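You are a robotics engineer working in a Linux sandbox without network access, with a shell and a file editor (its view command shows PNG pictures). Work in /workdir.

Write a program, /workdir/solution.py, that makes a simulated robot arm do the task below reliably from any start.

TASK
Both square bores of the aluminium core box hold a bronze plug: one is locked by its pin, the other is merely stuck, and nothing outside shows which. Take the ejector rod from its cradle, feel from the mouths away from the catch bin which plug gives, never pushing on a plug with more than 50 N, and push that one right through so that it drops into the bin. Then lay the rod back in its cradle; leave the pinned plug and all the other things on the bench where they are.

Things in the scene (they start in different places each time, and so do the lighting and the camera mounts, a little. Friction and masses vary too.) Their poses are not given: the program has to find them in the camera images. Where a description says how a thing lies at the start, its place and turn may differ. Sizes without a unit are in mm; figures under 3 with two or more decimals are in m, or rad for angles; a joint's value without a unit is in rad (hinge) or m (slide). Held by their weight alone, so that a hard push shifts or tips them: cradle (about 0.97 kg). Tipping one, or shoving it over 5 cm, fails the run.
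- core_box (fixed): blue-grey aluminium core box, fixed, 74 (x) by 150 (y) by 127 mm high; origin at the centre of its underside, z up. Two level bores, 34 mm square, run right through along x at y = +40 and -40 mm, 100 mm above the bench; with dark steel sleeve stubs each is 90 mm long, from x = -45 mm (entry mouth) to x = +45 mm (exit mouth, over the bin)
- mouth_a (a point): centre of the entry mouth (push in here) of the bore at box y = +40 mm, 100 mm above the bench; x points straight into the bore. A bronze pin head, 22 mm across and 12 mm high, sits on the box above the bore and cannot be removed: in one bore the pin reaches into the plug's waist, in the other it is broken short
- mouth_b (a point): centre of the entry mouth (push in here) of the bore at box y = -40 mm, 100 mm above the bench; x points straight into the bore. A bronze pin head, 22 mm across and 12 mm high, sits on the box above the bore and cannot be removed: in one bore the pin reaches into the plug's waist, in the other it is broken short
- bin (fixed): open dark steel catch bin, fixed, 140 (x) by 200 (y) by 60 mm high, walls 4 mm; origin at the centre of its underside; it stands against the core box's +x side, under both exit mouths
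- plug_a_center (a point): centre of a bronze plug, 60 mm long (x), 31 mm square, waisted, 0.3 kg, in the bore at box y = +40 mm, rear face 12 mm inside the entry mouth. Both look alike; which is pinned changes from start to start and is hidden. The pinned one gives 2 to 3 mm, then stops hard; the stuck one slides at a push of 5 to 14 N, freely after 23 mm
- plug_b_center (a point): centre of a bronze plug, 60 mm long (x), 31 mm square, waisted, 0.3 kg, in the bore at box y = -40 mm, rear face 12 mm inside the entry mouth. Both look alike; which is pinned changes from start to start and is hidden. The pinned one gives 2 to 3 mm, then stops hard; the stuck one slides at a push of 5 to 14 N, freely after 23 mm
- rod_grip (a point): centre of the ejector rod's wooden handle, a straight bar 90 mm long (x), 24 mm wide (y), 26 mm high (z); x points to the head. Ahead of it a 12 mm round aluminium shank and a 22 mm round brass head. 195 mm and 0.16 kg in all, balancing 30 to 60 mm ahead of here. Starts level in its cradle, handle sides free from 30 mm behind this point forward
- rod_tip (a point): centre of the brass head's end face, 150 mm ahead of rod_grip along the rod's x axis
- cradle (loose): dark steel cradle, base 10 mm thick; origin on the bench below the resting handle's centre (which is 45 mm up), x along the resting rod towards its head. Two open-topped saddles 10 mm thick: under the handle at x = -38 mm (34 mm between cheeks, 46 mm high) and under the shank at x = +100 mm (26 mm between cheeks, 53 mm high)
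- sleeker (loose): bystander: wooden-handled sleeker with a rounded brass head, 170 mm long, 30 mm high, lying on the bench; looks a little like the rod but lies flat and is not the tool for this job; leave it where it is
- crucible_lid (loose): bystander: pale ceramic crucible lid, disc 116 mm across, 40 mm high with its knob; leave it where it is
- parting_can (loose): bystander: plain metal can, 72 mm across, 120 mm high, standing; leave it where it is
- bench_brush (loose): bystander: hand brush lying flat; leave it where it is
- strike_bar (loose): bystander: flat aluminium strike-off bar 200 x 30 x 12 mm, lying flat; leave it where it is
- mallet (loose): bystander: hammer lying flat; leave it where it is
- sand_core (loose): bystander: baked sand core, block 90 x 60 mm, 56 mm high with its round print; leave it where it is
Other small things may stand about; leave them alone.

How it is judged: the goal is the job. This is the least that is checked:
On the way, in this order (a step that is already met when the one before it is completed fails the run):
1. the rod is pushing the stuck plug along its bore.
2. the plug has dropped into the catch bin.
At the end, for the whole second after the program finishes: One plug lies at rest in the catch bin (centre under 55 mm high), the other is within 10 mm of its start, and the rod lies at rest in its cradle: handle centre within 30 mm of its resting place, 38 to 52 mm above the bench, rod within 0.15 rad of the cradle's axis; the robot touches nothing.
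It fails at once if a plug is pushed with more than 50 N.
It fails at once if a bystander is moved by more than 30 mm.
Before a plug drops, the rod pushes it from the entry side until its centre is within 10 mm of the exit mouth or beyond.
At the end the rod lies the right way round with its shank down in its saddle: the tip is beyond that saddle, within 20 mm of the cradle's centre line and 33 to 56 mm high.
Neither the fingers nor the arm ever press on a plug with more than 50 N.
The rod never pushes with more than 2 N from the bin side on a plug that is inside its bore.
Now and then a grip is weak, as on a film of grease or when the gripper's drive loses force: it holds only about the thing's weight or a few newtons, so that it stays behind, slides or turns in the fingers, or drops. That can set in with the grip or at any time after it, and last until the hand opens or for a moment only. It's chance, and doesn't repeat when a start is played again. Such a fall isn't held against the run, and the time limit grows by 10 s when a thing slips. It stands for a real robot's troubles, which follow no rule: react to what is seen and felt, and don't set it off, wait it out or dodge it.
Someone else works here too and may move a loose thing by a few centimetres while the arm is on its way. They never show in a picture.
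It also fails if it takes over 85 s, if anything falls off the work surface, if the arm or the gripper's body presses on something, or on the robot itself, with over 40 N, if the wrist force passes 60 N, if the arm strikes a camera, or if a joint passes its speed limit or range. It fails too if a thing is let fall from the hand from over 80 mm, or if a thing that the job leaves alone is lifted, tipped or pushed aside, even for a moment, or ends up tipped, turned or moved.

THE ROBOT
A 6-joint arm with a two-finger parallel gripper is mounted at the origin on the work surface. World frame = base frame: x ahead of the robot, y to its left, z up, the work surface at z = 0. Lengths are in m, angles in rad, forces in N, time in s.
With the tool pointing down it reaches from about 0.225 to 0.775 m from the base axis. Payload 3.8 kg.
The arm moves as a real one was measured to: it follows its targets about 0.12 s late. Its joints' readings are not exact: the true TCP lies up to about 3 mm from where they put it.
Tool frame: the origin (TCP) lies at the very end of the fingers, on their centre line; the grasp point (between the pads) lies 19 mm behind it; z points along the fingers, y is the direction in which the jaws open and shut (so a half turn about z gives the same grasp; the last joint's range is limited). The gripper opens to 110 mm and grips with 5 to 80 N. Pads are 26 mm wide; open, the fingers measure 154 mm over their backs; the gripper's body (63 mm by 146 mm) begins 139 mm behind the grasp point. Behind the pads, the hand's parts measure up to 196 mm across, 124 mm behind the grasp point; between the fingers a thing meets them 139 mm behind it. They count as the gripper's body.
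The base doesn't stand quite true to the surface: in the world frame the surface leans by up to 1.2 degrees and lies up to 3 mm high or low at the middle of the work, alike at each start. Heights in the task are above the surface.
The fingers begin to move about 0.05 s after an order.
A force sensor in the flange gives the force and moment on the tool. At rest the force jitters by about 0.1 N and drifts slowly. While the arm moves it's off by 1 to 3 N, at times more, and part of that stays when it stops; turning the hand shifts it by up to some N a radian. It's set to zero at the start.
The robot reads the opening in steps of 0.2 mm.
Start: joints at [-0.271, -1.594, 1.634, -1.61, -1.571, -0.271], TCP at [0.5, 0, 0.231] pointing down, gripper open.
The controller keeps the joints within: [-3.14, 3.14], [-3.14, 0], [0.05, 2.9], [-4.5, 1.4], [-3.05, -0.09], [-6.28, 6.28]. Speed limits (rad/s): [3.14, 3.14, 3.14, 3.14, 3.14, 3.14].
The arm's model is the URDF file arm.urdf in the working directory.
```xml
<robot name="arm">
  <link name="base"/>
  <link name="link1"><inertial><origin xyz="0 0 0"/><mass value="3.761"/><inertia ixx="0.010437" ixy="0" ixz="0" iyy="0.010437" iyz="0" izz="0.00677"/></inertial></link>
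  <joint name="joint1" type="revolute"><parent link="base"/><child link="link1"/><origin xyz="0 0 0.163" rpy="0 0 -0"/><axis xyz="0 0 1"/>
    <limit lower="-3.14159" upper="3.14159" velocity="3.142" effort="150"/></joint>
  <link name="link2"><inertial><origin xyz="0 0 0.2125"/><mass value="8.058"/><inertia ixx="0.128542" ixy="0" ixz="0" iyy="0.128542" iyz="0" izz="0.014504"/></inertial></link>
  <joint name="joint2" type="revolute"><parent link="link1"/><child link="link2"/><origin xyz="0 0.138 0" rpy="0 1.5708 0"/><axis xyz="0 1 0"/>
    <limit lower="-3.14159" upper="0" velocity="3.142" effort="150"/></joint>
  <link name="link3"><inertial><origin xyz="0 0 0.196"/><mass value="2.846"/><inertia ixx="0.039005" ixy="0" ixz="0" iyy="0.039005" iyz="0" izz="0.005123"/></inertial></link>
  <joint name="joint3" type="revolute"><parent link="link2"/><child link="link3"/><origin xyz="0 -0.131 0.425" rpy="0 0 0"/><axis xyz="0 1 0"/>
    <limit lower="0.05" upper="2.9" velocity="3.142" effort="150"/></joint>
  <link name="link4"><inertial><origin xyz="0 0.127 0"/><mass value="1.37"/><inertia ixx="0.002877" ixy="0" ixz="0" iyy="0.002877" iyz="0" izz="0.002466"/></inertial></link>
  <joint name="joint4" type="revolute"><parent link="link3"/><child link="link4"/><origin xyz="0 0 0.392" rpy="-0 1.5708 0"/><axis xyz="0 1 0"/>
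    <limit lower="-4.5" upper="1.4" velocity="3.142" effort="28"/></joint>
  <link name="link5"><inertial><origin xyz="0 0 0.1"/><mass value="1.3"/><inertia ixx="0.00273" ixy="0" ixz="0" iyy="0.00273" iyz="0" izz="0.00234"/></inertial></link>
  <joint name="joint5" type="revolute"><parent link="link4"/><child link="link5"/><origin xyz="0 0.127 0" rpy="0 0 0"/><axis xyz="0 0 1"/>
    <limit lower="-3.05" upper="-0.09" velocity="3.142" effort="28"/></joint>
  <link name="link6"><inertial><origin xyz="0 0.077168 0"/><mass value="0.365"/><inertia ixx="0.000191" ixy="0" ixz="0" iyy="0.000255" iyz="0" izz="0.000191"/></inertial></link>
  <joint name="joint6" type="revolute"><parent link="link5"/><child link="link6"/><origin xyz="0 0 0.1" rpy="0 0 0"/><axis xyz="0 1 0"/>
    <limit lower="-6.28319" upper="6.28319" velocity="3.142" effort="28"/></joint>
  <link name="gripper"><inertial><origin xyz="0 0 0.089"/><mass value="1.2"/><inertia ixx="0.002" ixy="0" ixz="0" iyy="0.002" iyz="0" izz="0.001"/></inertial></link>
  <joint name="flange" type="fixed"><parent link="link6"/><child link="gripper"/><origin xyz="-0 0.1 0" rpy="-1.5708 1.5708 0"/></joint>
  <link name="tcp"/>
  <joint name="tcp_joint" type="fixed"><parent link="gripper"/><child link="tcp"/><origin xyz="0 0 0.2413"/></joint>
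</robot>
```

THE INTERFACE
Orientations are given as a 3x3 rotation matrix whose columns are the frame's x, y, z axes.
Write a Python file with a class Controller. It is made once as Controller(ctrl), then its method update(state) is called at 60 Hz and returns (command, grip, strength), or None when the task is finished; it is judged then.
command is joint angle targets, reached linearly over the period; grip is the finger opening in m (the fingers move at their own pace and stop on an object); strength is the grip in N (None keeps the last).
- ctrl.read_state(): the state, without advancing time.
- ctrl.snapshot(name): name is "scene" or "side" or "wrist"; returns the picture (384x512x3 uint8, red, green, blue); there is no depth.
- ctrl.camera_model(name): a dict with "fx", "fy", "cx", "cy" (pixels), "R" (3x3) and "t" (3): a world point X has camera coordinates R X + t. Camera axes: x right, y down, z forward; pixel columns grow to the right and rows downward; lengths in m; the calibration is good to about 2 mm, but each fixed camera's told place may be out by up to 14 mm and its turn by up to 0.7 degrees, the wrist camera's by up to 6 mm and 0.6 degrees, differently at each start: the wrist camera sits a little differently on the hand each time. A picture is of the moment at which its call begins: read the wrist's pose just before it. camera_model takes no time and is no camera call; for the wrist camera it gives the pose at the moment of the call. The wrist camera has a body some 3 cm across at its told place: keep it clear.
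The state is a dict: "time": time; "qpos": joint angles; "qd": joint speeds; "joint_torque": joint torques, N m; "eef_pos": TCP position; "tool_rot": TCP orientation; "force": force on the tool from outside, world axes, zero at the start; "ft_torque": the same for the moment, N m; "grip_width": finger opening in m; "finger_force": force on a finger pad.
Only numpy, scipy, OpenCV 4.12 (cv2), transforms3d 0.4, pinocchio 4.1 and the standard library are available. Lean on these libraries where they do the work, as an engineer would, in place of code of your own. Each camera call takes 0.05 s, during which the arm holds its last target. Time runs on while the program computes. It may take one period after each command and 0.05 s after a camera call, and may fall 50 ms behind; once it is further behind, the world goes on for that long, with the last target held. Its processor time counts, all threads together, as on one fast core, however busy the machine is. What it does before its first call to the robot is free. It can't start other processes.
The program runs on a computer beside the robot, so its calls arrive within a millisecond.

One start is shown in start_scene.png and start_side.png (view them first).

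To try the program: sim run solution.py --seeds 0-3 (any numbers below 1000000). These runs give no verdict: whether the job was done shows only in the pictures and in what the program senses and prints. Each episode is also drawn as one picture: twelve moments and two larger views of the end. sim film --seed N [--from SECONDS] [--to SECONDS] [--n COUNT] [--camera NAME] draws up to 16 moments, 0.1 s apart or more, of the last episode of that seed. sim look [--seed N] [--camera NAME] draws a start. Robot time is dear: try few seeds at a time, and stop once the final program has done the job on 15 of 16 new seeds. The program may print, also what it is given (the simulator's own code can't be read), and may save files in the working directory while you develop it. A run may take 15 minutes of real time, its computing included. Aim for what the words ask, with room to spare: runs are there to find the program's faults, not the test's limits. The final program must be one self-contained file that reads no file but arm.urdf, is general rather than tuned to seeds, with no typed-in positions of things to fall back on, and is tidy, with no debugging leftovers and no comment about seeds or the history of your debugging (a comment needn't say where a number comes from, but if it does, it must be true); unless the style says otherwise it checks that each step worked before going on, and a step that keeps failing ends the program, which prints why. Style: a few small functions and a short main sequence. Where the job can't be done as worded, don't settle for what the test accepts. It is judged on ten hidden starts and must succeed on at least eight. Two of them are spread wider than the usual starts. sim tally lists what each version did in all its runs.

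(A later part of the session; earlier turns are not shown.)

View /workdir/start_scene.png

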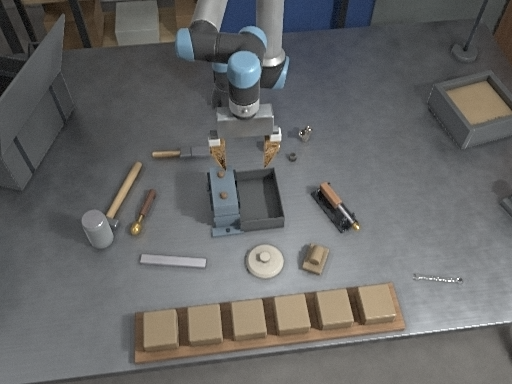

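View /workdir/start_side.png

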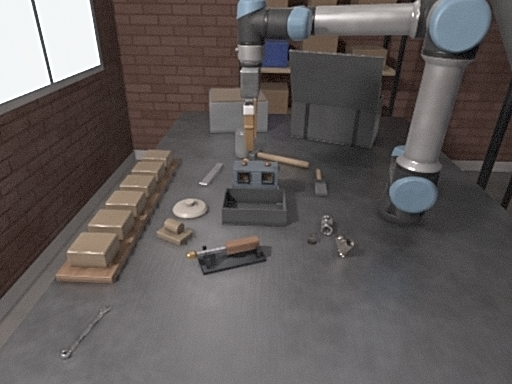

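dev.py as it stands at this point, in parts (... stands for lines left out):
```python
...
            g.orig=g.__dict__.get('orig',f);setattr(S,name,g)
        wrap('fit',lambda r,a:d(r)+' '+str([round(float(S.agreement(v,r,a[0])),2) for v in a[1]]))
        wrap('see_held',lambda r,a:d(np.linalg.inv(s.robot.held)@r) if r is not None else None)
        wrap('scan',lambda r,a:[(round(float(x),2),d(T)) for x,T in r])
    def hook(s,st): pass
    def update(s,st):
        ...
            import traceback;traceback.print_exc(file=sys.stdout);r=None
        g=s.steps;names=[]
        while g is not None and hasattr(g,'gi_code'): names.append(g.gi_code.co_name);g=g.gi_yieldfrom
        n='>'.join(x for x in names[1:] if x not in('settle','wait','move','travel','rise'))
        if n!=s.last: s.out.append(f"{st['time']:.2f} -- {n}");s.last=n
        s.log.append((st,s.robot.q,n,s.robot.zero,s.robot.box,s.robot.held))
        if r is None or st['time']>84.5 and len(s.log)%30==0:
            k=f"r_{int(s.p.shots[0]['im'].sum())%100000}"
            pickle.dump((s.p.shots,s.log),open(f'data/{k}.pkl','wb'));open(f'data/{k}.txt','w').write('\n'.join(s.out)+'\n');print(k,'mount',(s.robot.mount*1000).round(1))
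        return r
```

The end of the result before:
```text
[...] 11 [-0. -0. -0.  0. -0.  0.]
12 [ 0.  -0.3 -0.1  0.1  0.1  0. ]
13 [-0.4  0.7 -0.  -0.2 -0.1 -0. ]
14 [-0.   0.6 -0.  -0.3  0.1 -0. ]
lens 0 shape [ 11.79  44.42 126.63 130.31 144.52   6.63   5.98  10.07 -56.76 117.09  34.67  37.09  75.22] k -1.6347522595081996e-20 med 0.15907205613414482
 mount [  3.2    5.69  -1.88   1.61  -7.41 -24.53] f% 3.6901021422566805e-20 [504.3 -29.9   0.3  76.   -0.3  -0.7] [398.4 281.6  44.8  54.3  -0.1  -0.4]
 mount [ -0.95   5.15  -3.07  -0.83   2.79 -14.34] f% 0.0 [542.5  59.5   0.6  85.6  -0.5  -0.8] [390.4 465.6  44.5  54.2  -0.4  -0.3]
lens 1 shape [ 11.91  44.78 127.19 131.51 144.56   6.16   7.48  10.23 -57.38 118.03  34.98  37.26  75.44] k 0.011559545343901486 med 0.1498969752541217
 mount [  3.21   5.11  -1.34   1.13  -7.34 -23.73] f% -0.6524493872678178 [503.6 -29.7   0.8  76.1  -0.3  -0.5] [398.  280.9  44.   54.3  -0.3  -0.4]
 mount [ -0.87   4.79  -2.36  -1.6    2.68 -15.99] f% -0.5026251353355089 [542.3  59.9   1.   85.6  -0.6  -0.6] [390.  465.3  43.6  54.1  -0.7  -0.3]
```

```bash
cd /workdir; python - <<'E'
s=open('solution.py').read()
def rep(a,b):
    global s
    assert s.count(a)==1,a
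    s=s.replace(a,b)
def between(a,b,new):
    global s
    i=s.index(a);j=s.index(b,i);s=s[:i]+new+s[j:]
rep("import itertools\n\n","")
between("GRASP_X = ","# ------","""GRASP_X = 0.025             # along the handle, near the rod's balance point
LEANS = (0.44, 0.3, 0.15, 0.0)  # leaning the hand back lets its camera see both the rod and the box
OPEN, FIRM, GENTLE = 0.055, 70.0, 8.0
ROD_TIP, REST_Z = 0.150, 0.045
BORES, BORE_Z, MOUTH_X, PLUG_X = (0.040, -0.040), 0.100, -0.045, -0.033
STAND_OFF = MOUTH_X - 0.02
PINNED_FORCE = 23.0         # a stuck plug slides at 14 N or less, and 50 N is the limit
BUMP_FORCE = 12.0
TRAVEL_Z = 0.26             # a rod that hangs from the fingers still clears the box
ATTEMPTS = 5


class Failure(Exception):
    \"\"\"The job cannot be done: the program ends.\"\"\"


class Retry(Exception):
    \"\"\"A step went wrong: the rod is put back and taken afresh.\"\"\"


""")
between("# An outline is a list","# A look is","""# An outline is a list of convex solids, each hiding the later ones, with the kind of edge it shows.
# The sizes that the task does not give were measured in wrist pictures.
BOX = [(block((-37, 37), (-75, 75), [127]), "any")]
BIN_RIM = [(BOX[0][0], None), (block((37, 177), (-100, 100), [60]), "any")]
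ROD = [(block((-44.6, 44.6), (-11.8, 11.8), (-13, 13)), "warm"),
       (turned([(45, 6), (126, 6)]), None),
       (turned([(127, 6.5), (130.5, 10.1), (144.5, 10.1), (150, 6.5)]), "warm")]
CRADLE = [(block((-43, -33), (-27, 27), (10, 46)), None), (block((95, 105), (-27, 27), (10, 39)), None),
          (block((95, 105), (13, 22), (39, 53)), "dark"), (block((95, 105), (-22, -13), (39, 53)), "dark"),
          (block((-57, 117), (-34.8, 34.8), (0, 10)), "dark")]
ROD_SOLIDS = [solid for solid, _ in ROD]
BOX_SOLID, BIN_SOLID = block((-45, 45), (-75, 75), (0, 130)), block((37, 177), (-100, 100), (0, 116))

""")
between("CRADLE_LOOK =","# -------","""CRADLE_LOOK = ([("dark", [block(xs, [s * 31], [10])], [block(xs, [s * 42], [5])])
                for s in (1, -1) for xs in ((-52, -30, 0, 20), (45, 70, 90, 112))]
               + [("dark", [block([x], ys, [10])], [block([x + d], ys, [5])])
                  for x, d, ys in ((-53, -11, (-30, -15, 0, 15, 30)), (113, 10, (-31, 31)))])

# Expected errors of a pose (m, rad): translation, then rotation.
ON_BENCH = [0.01, 0.01, 0.002, 0.003, 0.003, 0.1]
SAME_HEIGHT = [0.005, 0.005, 0.0001, 0.0003, 0.0003, 0.02]
NEARLY_LEVEL = [0.01, 0.01, 0.005, 0.01, 0.01, 0.1]
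ANY_WAY = [0.01, 0.01, 0.02, 0.01, 0.1, 0.1]
IN_FINGERS = [0.005, 0.001, 0.0001, 0.001, 0.05, 0.01]
MOUNT = [0.004] * 3 + [0.007] * 3


""")
rep('''            keep = sample(seen, at[None])[0] > 0.5
''','''            contrast = seen.copy()
            view.cover(contrast, T, [other for other, alike in model if alike == kind and other is not solid])
            keep = sample(contrast, at[None])[0] > 0.5
''')
between('''def agreement(''','def fit(','''def agreement(view, T, model):
    """The share of the visible outline that lies on a clear edge, for the solid that fits worst."""
    edges = [find_edges(view, at, normals, kind, 3) for _, at, normals, kind in outline(view, T, model)]
    return min([np.mean(clear & (abs(shift) < 1.5)) for shift, clear in edges if len(shift) > 15], default=0.0)


''')
between("        self.box = self.cradle","    def target","""        self.box = self.cradle = None
        self.held = self.taken = None   # the rod's pose in the hand frame: now, and when it was taken
        self.lean, self.bores, self.ejected = LEANS[0], list(BORES), False

""")
between("    def solve(","    def look(",'''    def solve(self, T):
        """Joint angles for a hand pose, or None if it is out of reach."""
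        q = self.q.copy()
        for _ in range(40):
            now = self.target(q)
            error = np.r_[T[:3, 3] - now[:3, 3], pin.log3(T[:3, :3] @ now[:3, :3].T)]
            if norm(error) < 1e-6:
                return q if 0.25 < q[2] < 2.8 and -2.9 < q[4] < -0.25 else None
            J = pin.computeFrameJacobian(self.model, self.data, q, self.tcp, pin.LOCAL_WORLD_ALIGNED)
            step = np.linalg.lstsq(J, error)[0]
            q += step * min(1, 0.3 / abs(step).max())

    def aim(self, T):
        if (q := self.solve(T)) is None:
            raise Failure(f"the arm cannot reach {T[:3, 3].round(3)}")
        self.q = q

    def above(self, T, z):
        """T raised to height z, or as near to that as the arm reaches."""
        for lift in np.arange(z - T[2, 3], 0, -0.015):
            if self.solve(frame(z=lift) @ T) is not None:
                return frame(z=lift) @ T
        return T

''')
between("    def move(","    def fingers(",'''    def follow(self, T, shares, limit):
        """Go straight to T by these shares of the way; if a force over the limit opposes, ease off instead."""
        start = self.target()
        way, turn = T[:3, 3] - start[:3, 3], pin.log3(start[:3, :3].T @ T[:3, :3])
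        direction = way / (norm(way) + 1e-9)
        for u in shares:
            if -self.force() @ direction > limit:
                self.aim(frame(*(-0.001 * direction)) @ self.hand())
                yield from self.wait(0.2)
                return False
            self.aim(frame(*(u * way)) @ start @ offset(np.r_[0, 0, 0, u * turn]))
            yield
        return True

    def press(self, T, speed, limit):
        """Feel the way to T at a steady speed. Returns whether it got there."""
        steps = int(norm(T[:3, 3] - self.target()[:3, 3]) / speed / DT) + 2
        return self.follow(T, np.r_[np.linspace(0, 1, steps)[1:], np.ones(8)], limit)

    def move(self, T, speed=0.25):
        """Smooth straight move through free space, at no more than this mean speed."""
        change = inv(self.target()) @ T
        size = max(norm(change[:3, 3]), 0.2 * norm(pin.log3(change[:3, :3])))
        if not (yield from self.follow(T, ease(max(size / speed, 2.2 * np.sqrt(size))), BUMP_FORCE)):
            raise Retry("something was in the way")

    def reach(self, T, speed=0.25):
        yield from self.move(T, speed)
        yield from self.settle()

    def travel(self, T, z=TRAVEL_Z):
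        """Rise to height z, cross in joint space and come to rest above T."""
        yield from self.move(self.above(self.target(), z))
        start, origin = self.q, self.target()[:3, 3]
        self.aim(self.above(T, z))
        end, distance = self.q, norm(self.target()[:3, 3] - origin)
        end[5] = (end[5] + 4.5) % (2 * np.pi) - 4.5
        for u in ease(max(abs(end - start).max() / 1.25, 2.5 * np.sqrt(distance))):
            self.q = start + u * (end - start)
            yield
        yield from self.settle()
        self.zero = self.state["force"]

''')
between("# ---------------------------------------------------------------- finding","class Controller",'''# ---------------------------------------------------------------- finding things

def search(robot, look, z, near, recognise):
    """Look down with the wrist at likely places, then across the bench, until a view is recognised."""
    def places():
        yield from near
        guesses = [g for camera in ("scene", "side") for g in scan(robot.look_from(camera), look, z, 2)]
        yield from (pose for score, pose in sorted(guesses, key=lambda g: -g[0])[:2] if score > 0.4)
        yield from (frame(yaw=azimuth) @ frame(0.5) for azimuth in (0.6, 0.0, -0.6))

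    for place in places():
        inward = min(1, 0.62 / norm(place[:2, 3]))
        yield from robot.travel(frame(*(inward * place[:2, 3]), TRAVEL_Z, heading(place)))
        view = robot.look()
        if (pose := recognise(view)) is not None:
            return view, pose
    return None, None


def see_box(view):
    """The box's pose in a wrist view, turned so that the bin lies on its +x side, or None."""
    for _, guess in scan(view, BOX_LOOK, 0.0, 2):
        box = fit(BOX, [view], guess, ON_BENCH)
        if agreement(view, box, BOX) > 0.7:
            return max(box, box @ frame(yaw=np.pi), key=lambda T: agreement(
                view, fit(BIN_RIM, [view], T, [0.002] * 3 + [0.005] * 3), BIN_RIM))


def find_box(robot):
    """Locate the box from three wrist views, which also calibrate the camera's mount."""
    near = [frame(pose[0, 3] - 0.03, pose[1, 3]) for _, pose in scan(robot.look(), BOX_LOOK, 0.0)]
    view, box = yield from search(robot, BOX_LOOK, 0.0, near, see_box)
    if box is None:
        raise Failure("the core box was not found")
    stands = [box @ frame(STAND_OFF - ROD_TIP, y, 0.21) for y in BORES]
    robot.lean = next((a for a in LEANS if all(robot.solve(T @ frame(pitch=-a)) is not None for T in stands)), 0.0)
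    views = [view]
    for stand in (frame(-0.04 - 0.27 * robot.lean, 0, 0.18, 0, -robot.lean), frame(-0.04, 0, 0.21)):
        yield from robot.travel(level(box) @ stand, 0.18)
        views.append(robot.look())
    robot.box = fit(BOX, views, box, NEARLY_LEVEL + MOUNT, (12, 8, 5, 3, 2))
    robot.mount = view.mount
    if min(agreement(view, robot.box, BOX) for view in views) < 0.6:
        raise Failure("the views of the core box do not agree")


def see_rod(view):
    """The rod's pose in a wrist view, or None: in the cradle, on the bench or on top of something."""
    for z in (REST_Z, 0.013, 0.08, 0.14):
        for _, guess in scan(view, ROD_LOOK, z):
            rod = fit(ROD, [view], guess, ANY_WAY, (8, 8, 5, 3, 2))
            if agreement(view, rod, ROD) > 0.6 and rod[2, 3] > -0.005 and likeness(view, ROD_LOOK, rod[None]) > 0.45:
                return rod


def see_cradle(robot, rod):
    """Find the cradle near its last place, with the rod at the given pose in front of it."""
    view = robot.look((rod, ROD_SOLIDS))
    shifts = np.arange(-0.072, 0.073, 0.004)
    x, y, yaw = grid(shifts, shifts, np.arange(-0.6, 0.61, 0.05))
    poses = robot.cradle @ frame(x, y, 0, yaw)
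    cradle = fit(CRADLE, [view], poses[likeness(view, CRADLE_LOOK, poses).argmax()], SAME_HEIGHT, (5, 3, 2))
    if agreement(view, cradle, CRADLE) > 0.4:
        robot.cradle = cradle


def see_held(robot, view):
    """The rod's pose in the hand, wherever it has slid or turned to between the pads."""
    slide, turn = grid(np.arange(-0.03, 0.04, 0.0015), np.arange(-0.3, 1.5, 0.02))
    poses = robot.hand() @ robot.taken @ frame(GRASP_X, pitch=turn) @ frame(slide - GRASP_X)
    scores = likeness(view, HELD_LOOK, poses) - 0.1 * abs(turn) - abs(slide)
    if scores.max() < 0.15:     # hanging straight down, the handle hides the rest
        return robot.taken @ frame(GRASP_X, pitch=1.45) @ frame(-GRASP_X)
    return inv(robot.hand()) @ fit(ROD, [view], poses[scores.argmax()], IN_FINGERS, (5, 3, 2))


def plug_in_bin(robot):
    """Look into the bin for bronze."""
    yield from robot.travel(level(robot.box) @ frame(0.0, 0, TRAVEL_Z, 0, -robot.lean))
    view = robot.look((robot.hand() @ update_hold(robot), ROD_SOLIDS), (robot.box, [BOX_SOLID]))
    floor = block(np.arange(45, 172, 2), np.arange(-94, 95, 2), [25])
    bronze = sample(view.colour("warm") * view.seen, view.project(robot.box, floor)[None]) > 0.5
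    return bronze.sum() * 4 > 200   # square mm


# ---------------------------------------------------------------- holding the rod

def tip_in_box(robot):
    return (inv(robot.box) @ robot.hand() @ robot.held @ frame(ROD_TIP))[:3, 3]


def in_bore(robot):
    x, y, z = tip_in_box(robot)
    return MOUTH_X - 0.01 < x < 0.06 and abs(y) < 0.06 and abs(z - BORE_Z) < 0.02


def movement(before, after):
    """How far the rod has slid forward through the pads, and how far its head has turned down."""
    change = inv(before @ frame(GRASP_X)) @ after @ frame(GRASP_X)
    return change[:3, 3] @ change[:3, 0], dip(change)


def update_hold(robot):
    """Measure the rod's pose in the hand, and adopt it if it has changed by more than noise."""
    if robot.state["grip_width"] < 0.016:
        raise Retry("the rod left the fingers")
    seen = see_held(robot, robot.look())
    slide, turn = movement(robot.held, seen)
    if abs(slide) > 0.0015 or abs(turn) > 0.015:
        robot.held = seen
    return robot.held


def check_hold(robot):
    """Raise Retry if the rod has moved too far in the fingers to work with."""
    if in_bore(robot) and robot.state["grip_width"] > 0.016:
        view = robot.look((robot.box, [BOX_SOLID, BIN_SOLID]))
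        slide, turn = movement(robot.held, see_held(robot, view))
        firm = abs(slide) < 0.004 and abs(turn) < 0.15
    else:
        slide, turn = movement(robot.taken, update_hold(robot))
        firm = -0.006 < slide < 0.015 and abs(turn) < 0.15
    if not firm:
        raise Retry(f"the rod slid {slide / MM:.0f} mm and turned {turn:.2f} rad in the fingers")


def hand_is_clear(robot, T):
    """Whether the open hand at T stays off the box and the bin's walls."""
    solids, shares = hand_solids(OPEN), np.linspace(0, 1, 12)[:, None, None, None]
    points = np.vstack([(s[:, None] * shares + s[None] * (1 - shares)).reshape(-1, 3) for s in solids])
    x, y, z = apply(inv(robot.box) @ T, points).T / MM
    from_wall = abs(np.maximum(abs(x - 107) - 68, abs(y) - 98))
    return not np.any((abs(x) < 47) & (abs(y) < 78) & (z < 129) | (from_wall < 4) & (z < 62))


def plan_grasp(robot, rod):
    """Hand pose for the handle: deep in the cradle, and with the fingertips elsewhere."""
    cradled = abs(rod[2, 3] - REST_Z - (robot.box if robot.cradle is None else robot.cradle)[2, 3]) < 0.012
    axis = frame(*rod[:3, 3], heading(rod), dip(rod))
    for x, lean in [(x, a) for x in (GRASP_X, 0.01) for a in LEANS if a <= robot.lean]:
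        depth = 0.019 if cradled and abs(dip(rod)) < 0.1 else (0.011 - 0.013 * np.sin(lean)) / np.cos(lean)
        grasp = axis @ frame(x, pitch=-lean) @ frame(z=-depth)
        if hand_is_clear(robot, grasp) and robot.solve(frame(z=0.11) @ grasp) is not None:
            return grasp
    raise Failure("the rod lies where the hand cannot get at it")


def approach_rod(robot, rod):
    """Lower the open fingers around the handle, looking on the way. Returns None if the rod has moved."""
    views = []
    for height, speed in ((0.11, 0.25), (0.05, 0.25), (0.0, 0.07)):
        yield from robot.reach(frame(z=height) @ plan_grasp(robot, rod), speed)
        views.append(robot.look())
        rod = fit(ROD, views, rod, ANY_WAY)
        if min(agreement(view, rod, ROD) for view in views) < 0.5:
            return None
    return rod


def take_rod(robot, near):
    """Find the rod, grip it and lift it."""
    for _ in range(3):
        _, found = yield from search(robot, ROD_LOOK, REST_Z, near, see_rod)
        if found is None:
            raise Failure("the rod was not found")
        if (rod := (yield from approach_rod(robot, found))) is not None:
            break
        near = [found]
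    else:
        raise Failure("the rod could not be kept in sight")
    if robot.cradle is None:
        robot.cradle = rod @ frame(z=-REST_Z)
    yield from robot.fingers(0.0)
    robot.held = robot.taken = inv(robot.hand()) @ rod
    robot.held = robot.taken = inv(robot.hand()) @ fit(ROD, [robot.look()], rod, IN_FINGERS)
    yield from robot.reach(frame(z=0.025) @ robot.target(), 0.05)
    check_hold(robot)


def in_saddle(robot, droop):
    """The rod's pose with its shank on the front saddle's edge and its head turned down by this angle."""
    clear = 0.025 * max(droop - 0.8, 0)     # keeps a steep rod's head off the cradle's base
    return robot.cradle @ frame(0.105 + clear / 3, 0, 0.039 + clear, 0, droop) @ frame(-0.109, 0, 0.006)


def lower_rod(robot):
    """Bring the rod down into the cradle. If it hangs askew, the saddles turn it level in the fingers."""
    for height in (0.05, 0.025):
        slide, droop = movement(robot.taken, update_hold(robot))
        grip = frame(GRASP_X - slide) @ frame(-GRASP_X)
        pivot = lambda turn: frame(GRASP_X - slide, pitch=-turn) @ frame(-GRASP_X) @ inv(robot.taken)
        yield from robot.reach(frame(z=height) @ in_saddle(robot, droop) @ pivot(droop))
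        view = robot.look((robot.hand() @ robot.held, ROD_SOLIDS))
        cradle = fit(CRADLE, [view], robot.cradle, SAME_HEIGHT, (5, 3, 2))
        if agreement(view, cradle, CRADLE) < 0.4:
            return False
        robot.cradle = cradle
    yield from robot.tare()
    for turn in np.linspace(droop, 0, int(abs(droop) / 0.25 + 1.9)):
        stop = frame(z=-0.003 if turn == 0 or abs(droop) < 0.025 else 0) @ in_saddle(robot, turn) @ pivot(turn)
        if not (yield from robot.press(stop, 0.025 if turn == droop else 0.05, 3.0)):
            robot.strength = GENTLE
            yield from robot.press(stop, 0.025, 5.0)
    return True


def lay_rod(robot):
    """Look for the cradle, lay the rod in it and let go."""
    for _ in range(3):
        yield from robot.travel(level(robot.cradle) @ frame(-0.13, 0.05, TRAVEL_Z, 0, -robot.lean))
        see_cradle(robot, robot.hand() @ update_hold(robot))
        yield from robot.move(robot.above(level(robot.cradle) @ frame(0.03, pitch=-robot.lean), 0.2))
        if (yield from lower_rod(robot)):
            return (yield from let_go(robot))
    raise Failure("the cradle was not found")


def let_go(robot):
    robot.held = None
    yield from robot.fingers(OPEN)
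    yield from robot.reach(robot.above(robot.target(), 0.15))


def rod_at_rest(robot):
    view = robot.look()
    rod = see_rod(view)
    if rod is None:
        return False
    see_cradle(robot, rod)
    handle, tip = apply(inv(robot.cradle) @ rod, np.array([[0, 0, -REST_Z], [ROD_TIP, 0, -REST_Z]]))
    return -0.022 < handle[0] < 0.011 and abs(np.r_[handle[1:], tip[1:]] / (8, 6, 14, 8)).max() < MM


# ---------------------------------------------------------------- the job

def at_bore(robot, y, depth):
    """Hand pose that puts the rod's tip on a bore's axis, at this x of the box."""
    return robot.box @ frame(depth - ROD_TIP, y, BORE_Z) @ inv(robot.held)


def enter_bore(robot, y):
    """Line the rod up with a mouth by sight and put its head in, just short of the plug."""
    yield from robot.reach(at_bore(robot, y, STAND_OFF))
    check_hold(robot)
    view = robot.look((robot.hand() @ robot.held, ROD_SOLIDS))
    box = fit(BOX, [view], robot.box, SAME_HEIGHT[:5] + [0.002], (5, 3, 2))
    if agreement(view, box, BOX) > 0.7:
        robot.box = box
    yield from robot.reach(at_bore(robot, y, MOUTH_X - 0.008))
    yield from robot.tare()
    if not (yield from robot.press(at_bore(robot, y, PLUG_X - 0.004), 0.015, 6.0)):
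        raise Retry("the rod did not enter the mouth")


def push_plug(robot, y):
    """Push in stages, making sure after each that the rod has not slid. Returns whether the plug gave."""
    for depth, speed in ((-0.028, 0.008), (-0.019, 0.008), (-0.009, 0.015), (0.015, 0.03), (0.044, 0.03)):
        moved = yield from robot.press(at_bore(robot, y, depth), speed, PINNED_FORCE)
        check_hold(robot)
        if not moved and tip_in_box(robot)[0] > PLUG_X + 0.012:
            raise Retry("the plug jammed on its way")
        if not moved:
            return False
    return True


def back_out(robot):
    if in_bore(robot):
        way = robot.box[:3, 0] * (STAND_OFF - tip_in_box(robot)[0])
        yield from robot.reach(frame(*way) @ robot.target(), 0.1)


def eject_plug(robot):
    """Try the bores in turn until a plug lies in the bin."""
    yield from robot.travel(at_bore(robot, robot.bores[0], STAND_OFF))
    check_hold(robot)
    for y in list(robot.bores):
        yield from enter_bore(robot, y)
        robot.ejected = yield from push_plug(robot, y)
        yield from back_out(robot)
        if robot.ejected:
            robot.ejected = yield from plug_in_bin(robot)
            if not robot.ejected:
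                raise Retry("no plug was seen in the bin")
            return
        robot.bores.reverse()
    raise Retry("neither plug gave")


def recover(robot):
    """After a mishap: put the rod back if it is still held. Returns where it is likely to lie."""
    if robot.held is not None and robot.state["grip_width"] > 0.016:
        try:
            yield from back_out(robot)
            if norm((robot.hand() @ robot.held)[:3, 3] - robot.cradle[:3, 3]) > 0.08 or not (yield from lower_rod(robot)):
                yield from lay_rod(robot)
            else:
                yield from let_go(robot)
            return [robot.cradle]
        except Retry as reason:
            print("while putting the rod back:", reason)
    if robot.state["grip_width"] > 0.016 and robot.held is not None and robot.hand()[2, 3] > 0.08:
        raise Failure("the rod cannot be put down")
    yield from let_go(robot)
    return []


def job(robot):
    yield from find_box(robot)
    robot.grip, near = OPEN, []
    for _ in range(ATTEMPTS):
        try:
            yield from take_rod(robot, near)
            if not robot.ejected:
                yield from eject_plug(robot)
            yield from lay_rod(robot)
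            if rod_at_rest(robot):
                print("done: a plug is in the bin and the rod is in its cradle")
                return
            print("trying again: the rod does not lie properly in its cradle")
            near = [robot.cradle]
        except Retry as reason:
            print("trying again:", reason)
            near = yield from recover(robot)
    raise Failure(f"no success in {ATTEMPTS} attempts")


''')
rep("(Failure, Slip)","(Failure, Retry)")
rep("        grip = frame(GRASP_X - slide) @ frame(-GRASP_X)\n","")
open('solution.py','w').write(s)
d=open('dev.py').read()
d=d.replace("('settle','wait','move','travel','rise')","('settle','wait','move','reach','tare','follow','fingers')")
d=d.replace("        wrap('scan'","        wrap('likeness',lambda r,a:round(float(r.max()),2))\n        wrap('scan'")
d=d.replace("print(k,'mount',(s.robot.mount*1000).round(1))","print(k,'mount',(s.robot.mount*1000).round(1),'box',d(s.robot.box) if s.robot.box is not None else None,'lean',s.robot.lean,'weak',[round(l[0]['time'],1) for l in s.log if l[5] is not None and l[0]['finger_force']<50 and 'lower' not in l[2]][::10][:8])")
open('dev.py','w').write(d)
E
rm data/r_*.txt; sim run dev.py --seeds 0,16,22; cat data/r_41171.txt
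```

```text
seed 0: stopped at 105.01 s: out of time (105.01 s, 7.53 s of it while the program computed)
  peaks (forces smoothed over 0.04 s; joint_speed as a share of its limit): {'wrist_N': 23.3, 'joint_speed': 0.73}
  printed:
    trying again: the rod slid -8 mm and turned -0.01 rad in the fingers
    trying again: the rod slid -1 mm and turned 1.40 rad in the fingers
    trying again: the rod slid 0 mm and turned 1.45 rad in the fingers
    r_41171 mount [-1.   4.2 -3.7 -1.   0.4 -2.6] box [502.1 -30.4  -0.6  77.3  -0.6  -0.5] lean 0.44 weak [39.8]
    r_41171 mount [-1.   4.2 -3.7 -1.   0.4 -2.6] box [502.1 -30.4  -0.6  77.3  -0.6  -0.5] lean 0.44 weak [39.8]
    r_41171 mount [-1.   4.2 -3.7 -1.   0.4 -2.6] box [502.1 -30.4  -0.6  77.3  -0.6  -0.5] lean 0.44 weak [39.8]
    r_41171 mount [-1.   4.2 -3.7 -1.   0.4 -2.6] box [502.1 -30.4  -0.6  77.3  -0.6  -0.5] lean 0.44 weak [39.8]
    r_41171 mount [-1.   4.2 -3.7 -1.   0.4 -2.6] box [502.1 -30.4  -0.6  77.3  -0.6  -0.5] lean 0.44 weak [39.8]
    r_41171 mount [-1.   4.2 -3.7 -1.   0.4 -2.6] box [502.1 -30.4  -0.6  77.3  -0.6  -0.5] lean 0.44 weak [39.8]
    r_41171 mount [-1.   4.2 -3.7 -1.   0.4 -2.6] box [502.1 -30.4  -0.6  77.3  -0.6  -0.5] lean 0.44 weak [39.8]
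    r_41171 mount [-1.   4.2 -3.7 -1.   0.4 -2.6] box [502.1 -30.4  -0.6  77.3  -0.6  -0.5] lean 0.44 weak [39.8]
    r_41171 mount [-1.   4.2 -3.7 -1.   0.4 -2.6] box [502.1 -30.4  -0.6  77.3  -0.6  -0.5] lean 0.44 weak [39.8]
    r_41171 mount [-1.   4.2 -3.7 -1.   0.4 -2.6] box [502.1 -30.4  -0.6  77.3  -0.6  -0.5] lean 0.44 weak [39.8]
    r_41171 mount [-1.   4.2 -3.7 -1.   0.4 -2.6] box [502.1 -30.4  -0.6  77.3  -0.6  -0.5] lean 0.44 weak [39.8]
    r_41171 mount [-1.   4.2 -3.7 -1.   0.4 -2.6] box [502.1 -30.4  -0.6  77.3  -0.6  -0.5] lean 0.44 weak [39.8]
    r_41171 mount [-1.   4.2 -3.7 -1.   0.4 -2.6] box [502.1 -30.4  -0.6  77.3  -0.6  -0.5] lean 0.44 weak [39.8]
    r_41171 mount [-1.   4.2 -3.7 -1.   0.4 -2.6] box [502.1 -30.4  -0.6  77.3  -0.6  -0.5] lean 0.44 weak [39.8]
    r_41171 mount [-1.   4.2 -3.7 -1.   0.4 -2.6] box [502.1 -30.4  -0.6  77.3  -0.6  -0.5] lean 0.44 weak [39.8]
    r_41171 mount [-1.   4.2 -3.7 -1.   0.4 -2.6] box [502.1 -30.4  -0.6  77.3  -0.6  -0.5] lean 0.44 weak [39.8]
    r_41171 mount [-1.   4.2 -3.7 -1.   0.4 -2.6] box [502.1 -30.4  -0.6  77.3  -0.6  -0.5] lean 0.44 weak [39.8]
    r_41171 mount [-1.   4.2 -3.7 -1.   0.4 -2.6] box [502.1 -30.4  -0.6  77.3  -0.6  -0.5] lean 0.44 weak [39.8]
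    r_41171 mount [-1.   4.2 -3.7 -1.   0.4 -2.6] box [502.1 -30.4  -0.6  77.3  -0.6  -0.5] lean 0.44 weak [39.8]
    r_41171 mount [-1.   4.2 -3.7 -1.   0.4 -2.6] box [502.1 -30.4  -0.6  77.3  -0.6  -0.5] lean 0.44 weak [39.8]
    r_41171 mount [-1.   4.2 -3.7 -1.   0.4 -2.6] box [502.1 -30.4  -0.6  77.3  -0.6  -0.5] lean 0.44 weak [39.8]
    r_41171 mount [-1.   4.2 -3.7 -1.   0.4 -2.6] box [502.1 -30.4  -0.6  77.3  -0.6  -0.5] lean 0.44 weak [39.8]
    r_41171 mount [-1.   4.2 -3.7 -1.   0.4 -2.6] box [502.1 -30.4  -0.6  77.3  -0.6  -0.5] lean 0.44 weak [39.8]
    r_41171 mount [-1.   4.2 -3.7 -1.   0.4 -2.6] box [502.1 -30.4  -0.6  77.3  -0.6  -0.5] lean 0.44 weak [39.8]
    r_41171 mount [-1.   4.2 -3.7 -1.   0.4 -2.6] box [502.1 -30.4  -0.6  77.3  -0.6  -0.5] lean 0.44 weak [39.8]
    r_41171 mount [-1.   4.2 -3.7 -1.   0.4 -2.6] box [502.1 -30.4  -0.6  77.3  -0.6  -0.5] lean 0.44 weak [39.8]
    r_41171 mount [-1.   4.2 -3.7 -1.   0.4 -2.6] box [502.1 -30.4  -0.6  77.3  -0.6  -0.5] lean 0.44 weak [39.8]
    r_41171 mount [-1.   4.2 -3.7 -1.   0.4 -2.6] box [502.1 -30.4  -0.6  77.3  -0.6  -0.5] lean 0.44 weak [39.8]
    r_41171 mount [-1.   4.2 -3.7 -1.   0.4 -2.6] box [502.1 -30.4  -0.6  77.3  -0.6  -0.5] lean 0.44 weak [39.8]
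seed 16: stopped at 85.00 s: out of time (85.0 s, 1.52 s of it while the program computed)
  peaks (forces smoothed over 0.04 s; joint_speed as a share of its limit): {'wrist_N': 9.29, 'joint_speed': 0.73}
  printed:
    trying again: the rod slid -0 mm and turned 1.45 rad in the fingers
    trying again: the rod slid 0 mm and turned 1.45 rad in the fingers
    trying again: the rod slid -0 mm and turned 1.45 rad in the fingers
    r_53503 mount [-1.3  5.3 -5.4 -0.5  1.3  0.4] box [540.4  60.1  -0.4  86.7  -0.5  -0.7] lean 0.44 weak []
seed 22: ran (38.23 s, 1.9 s of it while the program computed)
  peaks (forces smoothed over 0.04 s; joint_speed as a share of its limit): {'wrist_N': 13.23, 'joint_speed': 0.73}
  printed:
    done: a plug is in the bin and the rod is in its cradle
    r_4768 mount [ -0.2   2.7   1.5   4.4   2.6 -13.8] box [626.7 -69.3   1.5  95.   -0.4  -0.5] lean 0.3 weak []
seed 0 drawn, picture: /workdir/pics/film_15_0.png
seed 16 drawn, picture: /workdir/pics/film_15_16.png
seed 22 drawn, picture: /workdir/pics/film_15_22.png
3 run
0.00 #0 scan:likeness 0.92
0.00 #0 find_box:scan [(0.92, '[500. -35.   0.  75.   0.   0.]')]
0.00 -- find_box>search>travel
1.56 #1 scan:likeness 0.91
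1.56 #1 see_box:scan [(0.91, '[ 500.  -35.    0. -105.    0.    0.]'), (0.44, '[ 435.   15.    0. -155.    0.    0.]')]
1.56 #1 see_box:fit [ 498.2  -29.8    2.5 -102.7    0.    -0. ] [0.99]
1.56 #1 <lambda>:fit [ 500.6  -33.9    1.1 -102.6    0.1   -0. ] [0.43]
1.56 #1 <lambda>:fit [491.4 -24.2   0.4  77.3   0.1  -0.2] [0.72]
1.56 -- find_box>travel
5.19 #3 find_box:fit [503.1 -29.8  -0.6  77.2  -0.6  -0.5] [0.99, 0.99, 0.98]
5.19 #4 scan:likeness 0.54
5.19 #4 places:scan [(0.54, '[380. 290.  45.  55.   0.   0.]'), (0.27, '[ 420. -415.   45.  160.    0.    0.]')]
5.19 #5 scan:likeness 0.58
5.19 #5 places:scan [(0.58, '[395. 290.  45.  55.   0.   0.]'), (0.25, '[ 420. -580.   45. -115.    0.    0.]')]
5.19 -- take_rod>search>travel
7.97 #6 scan:likeness 0.97
7.97 #6 see_rod:scan [(0.97, '[395. 280.  45.  55.   0.   0.]')]
7.97 #6 see_rod:fit [397.9 280.5  40.6  55.3   4.2  -0. ] [0.95]
7.97 #6 see_rod:likeness 0.99
7.97 -- take_rod>approach_rod
9.22 #7 approach_rod:fit [400.8 279.5  41.3  55.5   0.9  -0.1] [1.0]
10.10 #8 approach_rod:fit [401.  279.4  41.8  55.5   0.3  -0.2] [1.0, 1.0]
11.08 #9 approach_rod:fit [401.1 279.3  41.8  55.6  -0.1  -0.5] [1.0, 1.0, 1.0]
11.08 -- take_rod
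11.68 #10 take_rod:fit [403.3 277.9  41.8  55.9  -0.4  -0.5] [0.49]
12.45 #11 see_held:likeness 1.07
12.45 #11 see_held:fit [403.4 278.   66.1  56.   -0.2  -0.5] [0.48]
12.45 #11 update_hold:see_held [ 0.2 -0.  -0.5  0.1  0.1 -0. ]
12.45 -- eject_plug>travel
15.52 #12 see_held:likeness 1.06
15.52 #12 see_held:fit [ 414.8 -231.1  276.6   76.9   -0.6   -0.4] [0.5]
15.52 #12 update_hold:see_held [ 0.1  0.7 -0.5 -0.2 -0.   0. ]
15.52 -- eject_plug>enter_bore
16.77 #13 see_held:likeness 1.06
16.77 #13 see_held:fit [ 414.6 -231.1   96.4   76.9   -0.5   -0.4] [0.56]
16.77 #13 update_hold:see_held [-0.   0.8 -0.5 -0.3  0.   0. ]
16.82 #14 enter_bore:fit [502.5 -29.1  -0.6  77.3  -0.6  -0.5] [1.0]
18.63 -- eject_plug>push_plug
19.90 #15 see_held:likeness 0.41
19.90 #15 see_held:fit [ 421.7 -197.4   97.3   77.1   -0.8   -0.5] [0.51]
19.90 #15 check_hold:see_held [-2.5  1.  -0.  -0.2 -0.3 -0. ]
21.35 #16 see_held:likeness 0.41
21.35 #16 see_held:fit [ 421.8 -197.7   97.5   77.1   -0.5   -0.5] [0.46]
21.35 #16 check_hold:see_held [-8.   0.9 -0.  -0.1 -0.3 -0. ]
21.35 -- recover>back_out
22.08 -- recover>lay_rod>travel
24.87 #17 see_held:likeness 1.05
24.87 #17 see_held:fit [266.  164.4 277.   56.   -0.4  -0.5] [0.32]
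24.87 #17 update_hold:see_held [-8.1 -0.2 -0.   0.1  0.2  0. ]
24.92 #18 see_cradle:likeness 0.45
24.92 #18 see_cradle:fit [404.5 280.3  -3.2  56.1  -0.1  -0.5] [0.71]
24.87 -- recover>lay_rod
26.03 #19 see_held:likeness 1.05
26.03 #19 see_held:fit [397.4 266.5 217.6  56.7  -0.6  -0.4] [0.39]
26.03 #19 update_hold:see_held [ 0.3 -0.3 -0.7  0.2 -0.3 -0. ]
26.03 -- recover>lay_rod>lower_rod
27.22 #20 lower_rod:fit [402.  279.5  -3.2  55.6  -0.1  -0.5] [0.93]
27.27 #21 see_held:likeness 1.06
27.27 #21 see_held:fit [402.3 276.7  92.   56.4  -0.1  -0.5] [0.37]
27.27 #21 update_hold:see_held [-0.1 -0.4 -0.   0.2 -0.2 -0. ]
28.00 #22 lower_rod:fit [402.5 279.3  -3.2  56.1  -0.1  -0.5] [0.98]
29.73 -- recover>lay_rod>let_go
31.23 -- take_rod>search>travel
32.80 #23 scan:likeness 0.98
32.80 #23 see_rod:scan [(0.98, '[395. 275.  45.  55.   0.   0.]')]
32.80 #23 see_rod:fit [396.7 278.   39.4  55.6   2.9   0. ] [0.95]
32.80 #23 see_rod:likeness 0.99
32.80 -- take_rod>approach_rod
34.16 #24 approach_rod:fit [399.8 277.4  40.7  55.8   0.8  -0.1] [1.0]
35.04 #25 approach_rod:fit [399.9 277.3  41.   55.8  -0.1  -0.2] [1.0, 1.0]
36.04 #26 approach_rod:fit [400.  277.2  40.9  55.9  -0.4  -0.5] [1.0, 1.0, 1.0]
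36.04 -- take_rod
36.49 #27 take_rod:fit [401.8 275.9  40.9  56.2  -0.6  -0.5] [0.46]
37.24 #28 see_held:likeness 1.07
37.24 #28 see_held:fit [402.3 275.7  65.2  56.4  -0.7  -0.5] [0.43]
37.24 #28 update_hold:see_held [ 0.1 -0.5 -0.5  0.2 -0.1 -0. ]
37.24 -- eject_plug>travel
40.31 #29 see_held:likeness 1.06
40.31 #29 see_held:fit [ 414.6 -231.   277.6   77.     2.4   -0.5] [0.61]
40.31 #29 update_hold:see_held [-0.4  0.4  0.5 -0.3  2.9 -0. ]
40.31 -- eject_plug>enter_bore
41.52 #30 see_held:likeness 1.06
41.52 #30 see_held:fit [ 415.  -230.5   96.5   77.3   -0.7   -0.4] [0.62]
41.52 #30 update_hold:see_held [ 0.2  0.1 -0.5  0.  -0.1  0. ]
41.58 #31 enter_bore:fit [502.6 -28.9  -0.6  77.3  -0.6  -0.5] [1.0]
43.41 -- eject_plug>push_plug
44.67 #32 see_held:likeness 0.41
44.67 #32 see_held:fit [ 423.3 -196.6   96.9   77.8   -2.9   -0.5] [0.47]
44.67 #32 check_hold:see_held [-0.  -0.1 -0.5  0.4 -2.6 -0. ]
45.16 #33 see_held:likeness 0.41
45.16 #33 see_held:fit [ 423.3 -197.1   97.    77.6   -2.8   -0.5] [0.52]
45.16 #33 check_hold:see_held [ 0.2 -0.1 -0.5  0.3 -2.6 -0. ]
45.16 -- eject_plug>back_out
45.86 -- eject_plug>enter_bore
46.74 #34 see_held:likeness 1.06
46.74 #34 see_held:fit [ 493.4 -248.3   98.    77.3   -0.8   -0.4] [0.55]
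46.74 #34 update_hold:see_held [-0.1 -0.1  0.5 -0.1 -0.3 -0. ]
46.79 #35 enter_bore:fit [502.2 -30.3  -0.6  77.4  -0.6  -0.5] [0.99]
48.59 -- eject_plug>push_plug
49.86 #36 see_held:likeness 0.41
49.86 #36 see_held:fit [ 501.4 -213.9   97.4   77.7   -3.    -0.5] [0.52]
49.86 #36 check_hold:see_held [ 0.3 -0.2 -0.5  0.3 -2.5 -0. ]
51.17 #37 see_held:likeness 0.41
51.17 #37 see_held:fit [ 503.4 -205.1   97.5   77.7   -3.    -0.5] [0.48]
51.17 #37 check_hold:see_held [ 0.3 -0.2 -0.5  0.4 -2.5 -0. ]
52.04 #38 see_held:likeness 0.41
52.04 #38 see_held:fit [ 505.4 -195.    97.6   77.7   -3.2   -0.5] [0.41]
52.04 #38 check_hold:see_held [ 0.4 -0.1 -0.5  0.3 -2.6 -0. ]
53.04 #39 see_held:likeness 0.41
53.04 #39 see_held:fit [ 510.7 -171.9   97.8   77.6   -3.3   -0.5] [0.49]
53.04 #39 check_hold:see_held [ 0.4 -0.1 -0.5  0.3 -2.7 -0. ]
54.19 #40 see_held:likeness 0.15
54.19 #40 check_hold:see_held [21.1 -0.3 25.4  0.3 80.1 -0. ]
54.19 -- recover>back_out
55.49 -- recover>lay_rod>travel
58.34 #41 see_held:likeness 1.05
58.34 #41 see_held:fit [271.5 170.2 278.1  56.2   3.3  -0.5] [0.49]
58.34 #41 update_hold:see_held [-0.1 -0.1  0.5  0.   1.  -0. ]
58.39 #42 see_cradle:likeness 0.45
58.39 #42 see_cradle:fit [402.4 277.   -3.2  55.9  -0.1  -0.5] [0.93]
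58.34 -- recover>lay_rod
59.54 #43 see_held:likeness 1.05
59.54 #43 see_held:fit [399.  269.5 219.   56.5   3.1  -0.4] [0.44]
59.54 #43 update_hold:see_held [ 0.2 -0.7 -0.5  0.5 -0.3 -0. ]
59.54 -- recover>lay_rod>lower_rod
60.69 #44 lower_rod:fit [402.7 279.2  -3.2  56.5  -0.1  -0.5] [0.95]
60.74 #45 see_held:likeness 1.06
60.74 #45 see_held:fit [400.3 274.1  97.8  56.    3.5  -0.4] [0.42]
60.74 #45 update_hold:see_held [ 0.1 -0.7 -0.5  0.4 -0.3 -0. ]
61.46 #46 lower_rod:fit [402.  279.6  -3.2  55.8  -0.1  -0.5] [0.92]
63.61 -- recover>lay_rod>let_go
65.11 -- take_rod>search>travel
66.62 #47 scan:likeness 1.01
66.62 #47 see_rod:scan [(1.01, '[395. 275.  45.  55.   0.   0.]')]
66.62 #47 see_rod:fit [396.4 277.8  40.1  55.4   3.3  -0. ] [1.0]
66.62 #47 see_rod:likeness 0.98
66.62 -- take_rod>approach_rod
67.86 #48 approach_rod:fit [399.5 277.1  40.7  55.5   1.3  -0.1] [1.0]
68.72 #49 approach_rod:fit [399.7 277.   40.9  55.6  -0.2  -0.2] [1.0, 1.0]
69.72 #50 approach_rod:fit [399.8 276.9  41.   55.7  -0.5  -0.5] [1.0, 1.0, 1.0]
69.72 -- take_rod
70.12 #51 take_rod:fit [401.6 275.7  41.   56.   -0.7  -0.5] [0.49]
70.89 #52 see_held:likeness 1.07
70.89 #52 see_held:fit [401.8 275.6  65.3  56.1  -0.6  -0.5] [0.51]
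70.89 #52 update_hold:see_held [ 0.1 -0.3 -0.5  0.1  0.  -0. ]
70.89 -- eject_plug>travel
73.99 #53 see_held:likeness 0.99
73.99 #53 see_held:fit [ 493.  -249.6  277.1   77.2   -0.1   -0.4] [0.49]
73.99 #53 update_hold:see_held [-0.   0.2 -0.  -0.2  0.5 -0. ]
73.99 -- eject_plug>enter_bore
75.22 #54 see_held:likeness 1.06
75.22 #54 see_held:fit [ 493.1 -249.6   97.    77.1   -0.8   -0.4] [0.51]
75.22 #54 update_hold:see_held [ 0.1  0.  -0.5 -0.3 -0.2  0. ]
75.28 #55 enter_bore:fit [502.1 -30.4  -0.6  77.3  -0.6  -0.5] [0.99]
77.09 -- eject_plug>push_plug
78.36 #56 see_held:likeness 0.41
78.36 #56 see_held:fit [ 501.  -213.8   97.8   77.2   -0.6   -0.4] [0.52]
78.36 #56 check_hold:see_held [-0.1  0.1 -0.  -0.1 -0.1 -0. ]
79.67 #57 see_held:likeness 0.41
79.67 #57 see_held:fit [ 502.8 -204.9   97.9   77.3   -0.4   -0.4] [0.49]
79.67 #57 check_hold:see_held [ 0.1  0.2 -0.  -0.1  0.2 -0. ]
80.54 #58 see_held:likeness 0.41
80.54 #58 see_held:fit [ 504.9 -195.3   98.    77.4   -0.3   -0.4] [0.47]
80.54 #58 check_hold:see_held [ 0.   0.2 -0.   0.1  0.3 -0. ]
81.54 #59 see_held:likeness 0.41
81.54 #59 see_held:fit [ 510.2 -172.2   98.2   77.3   -0.5   -0.4] [0.53]
81.54 #59 check_hold:see_held [ 0.   0.2 -0.  -0.1  0.  -0. ]
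82.71 #60 see_held:likeness 0.15
82.71 #60 check_hold:see_held [22.  -0.  24.8  0.  83.1  0. ]
82.71 -- recover>back_out
84.01 -- recover>lay_rod>travel
87.50 #61 see_held:likeness 1.05
87.50 #61 see_held:fit [271.  171.5 276.7  56.1  -0.2  -0.5] [0.51]
87.50 #61 update_hold:see_held [ 0.   0.  -0.5 -0.1  0.3  0. ]
87.55 #62 see_cradle:likeness 0.45
87.55 #62 see_cradle:fit [402.5 277.1  -3.2  55.8  -0.1  -0.5] [0.82]
87.50 -- recover>lay_rod
89.07 #63 see_held:likeness 1.06
89.07 #63 see_held:fit [400.7 271.  217.8  56.4  -0.4  -0.5] [0.45]
89.07 #63 update_hold:see_held [ 0.1 -0.6 -0.5  0.2  0.1 -0. ]
89.07 -- recover>lay_rod>lower_rod
90.40 #64 lower_rod:fit [404.8 277.9  -3.2  56.9  -0.1  -0.5] [0.52]
90.45 #65 see_held:likeness 1.06
90.45 #65 see_held:fit [399.7 273.9  91.2  55.7   0.   -0.5] [0.51]
90.45 #65 update_hold:see_held [ 0.1  0.1 -0.5 -0.1  0.2  0. ]
91.18 #66 lower_rod:fit [402.1 279.7  -3.2  55.8  -0.1  -0.5] [0.89]
93.80 -- recover>lay_rod>let_go
95.54 -- take_rod>search>travel
97.49 #67 scan:likeness 0.96
97.49 #67 see_rod:scan [(0.96, '[395. 275.  45.  55.   0.   0.]')]
97.49 #67 see_rod:fit [396.8 277.5  40.1  55.5   3.9   0. ] [0.95]
97.49 #67 see_rod:likeness 0.94
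97.49 -- take_rod>approach_rod
98.92 #68 approach_rod:fit [399.7 276.5  41.3  55.8   0.6  -0.1] [1.0]
99.83 #69 approach_rod:fit [399.9 276.4  40.5  55.9  -0.2  -0.2] [1.0, 1.0]
101.05 #70 approach_rod:fit [400.  276.3  40.8  55.9  -0.4  -0.5] [1.0, 1.0, 1.0]
101.05 -- take_rod
101.45 #71 take_rod:fit [401.7 275.1  40.9  56.1  -0.7  -0.5] [0.49]
102.60 #72 see_held:likeness 1.07
102.60 #72 see_held:fit [401.7 275.1  65.2  56.2  -0.7  -0.4] [0.49]
102.60 #72 update_hold:see_held [ 0.1 -0.1 -0.5  0.  -0.  -0. ]
102.60 -- eject_plug>travel
```

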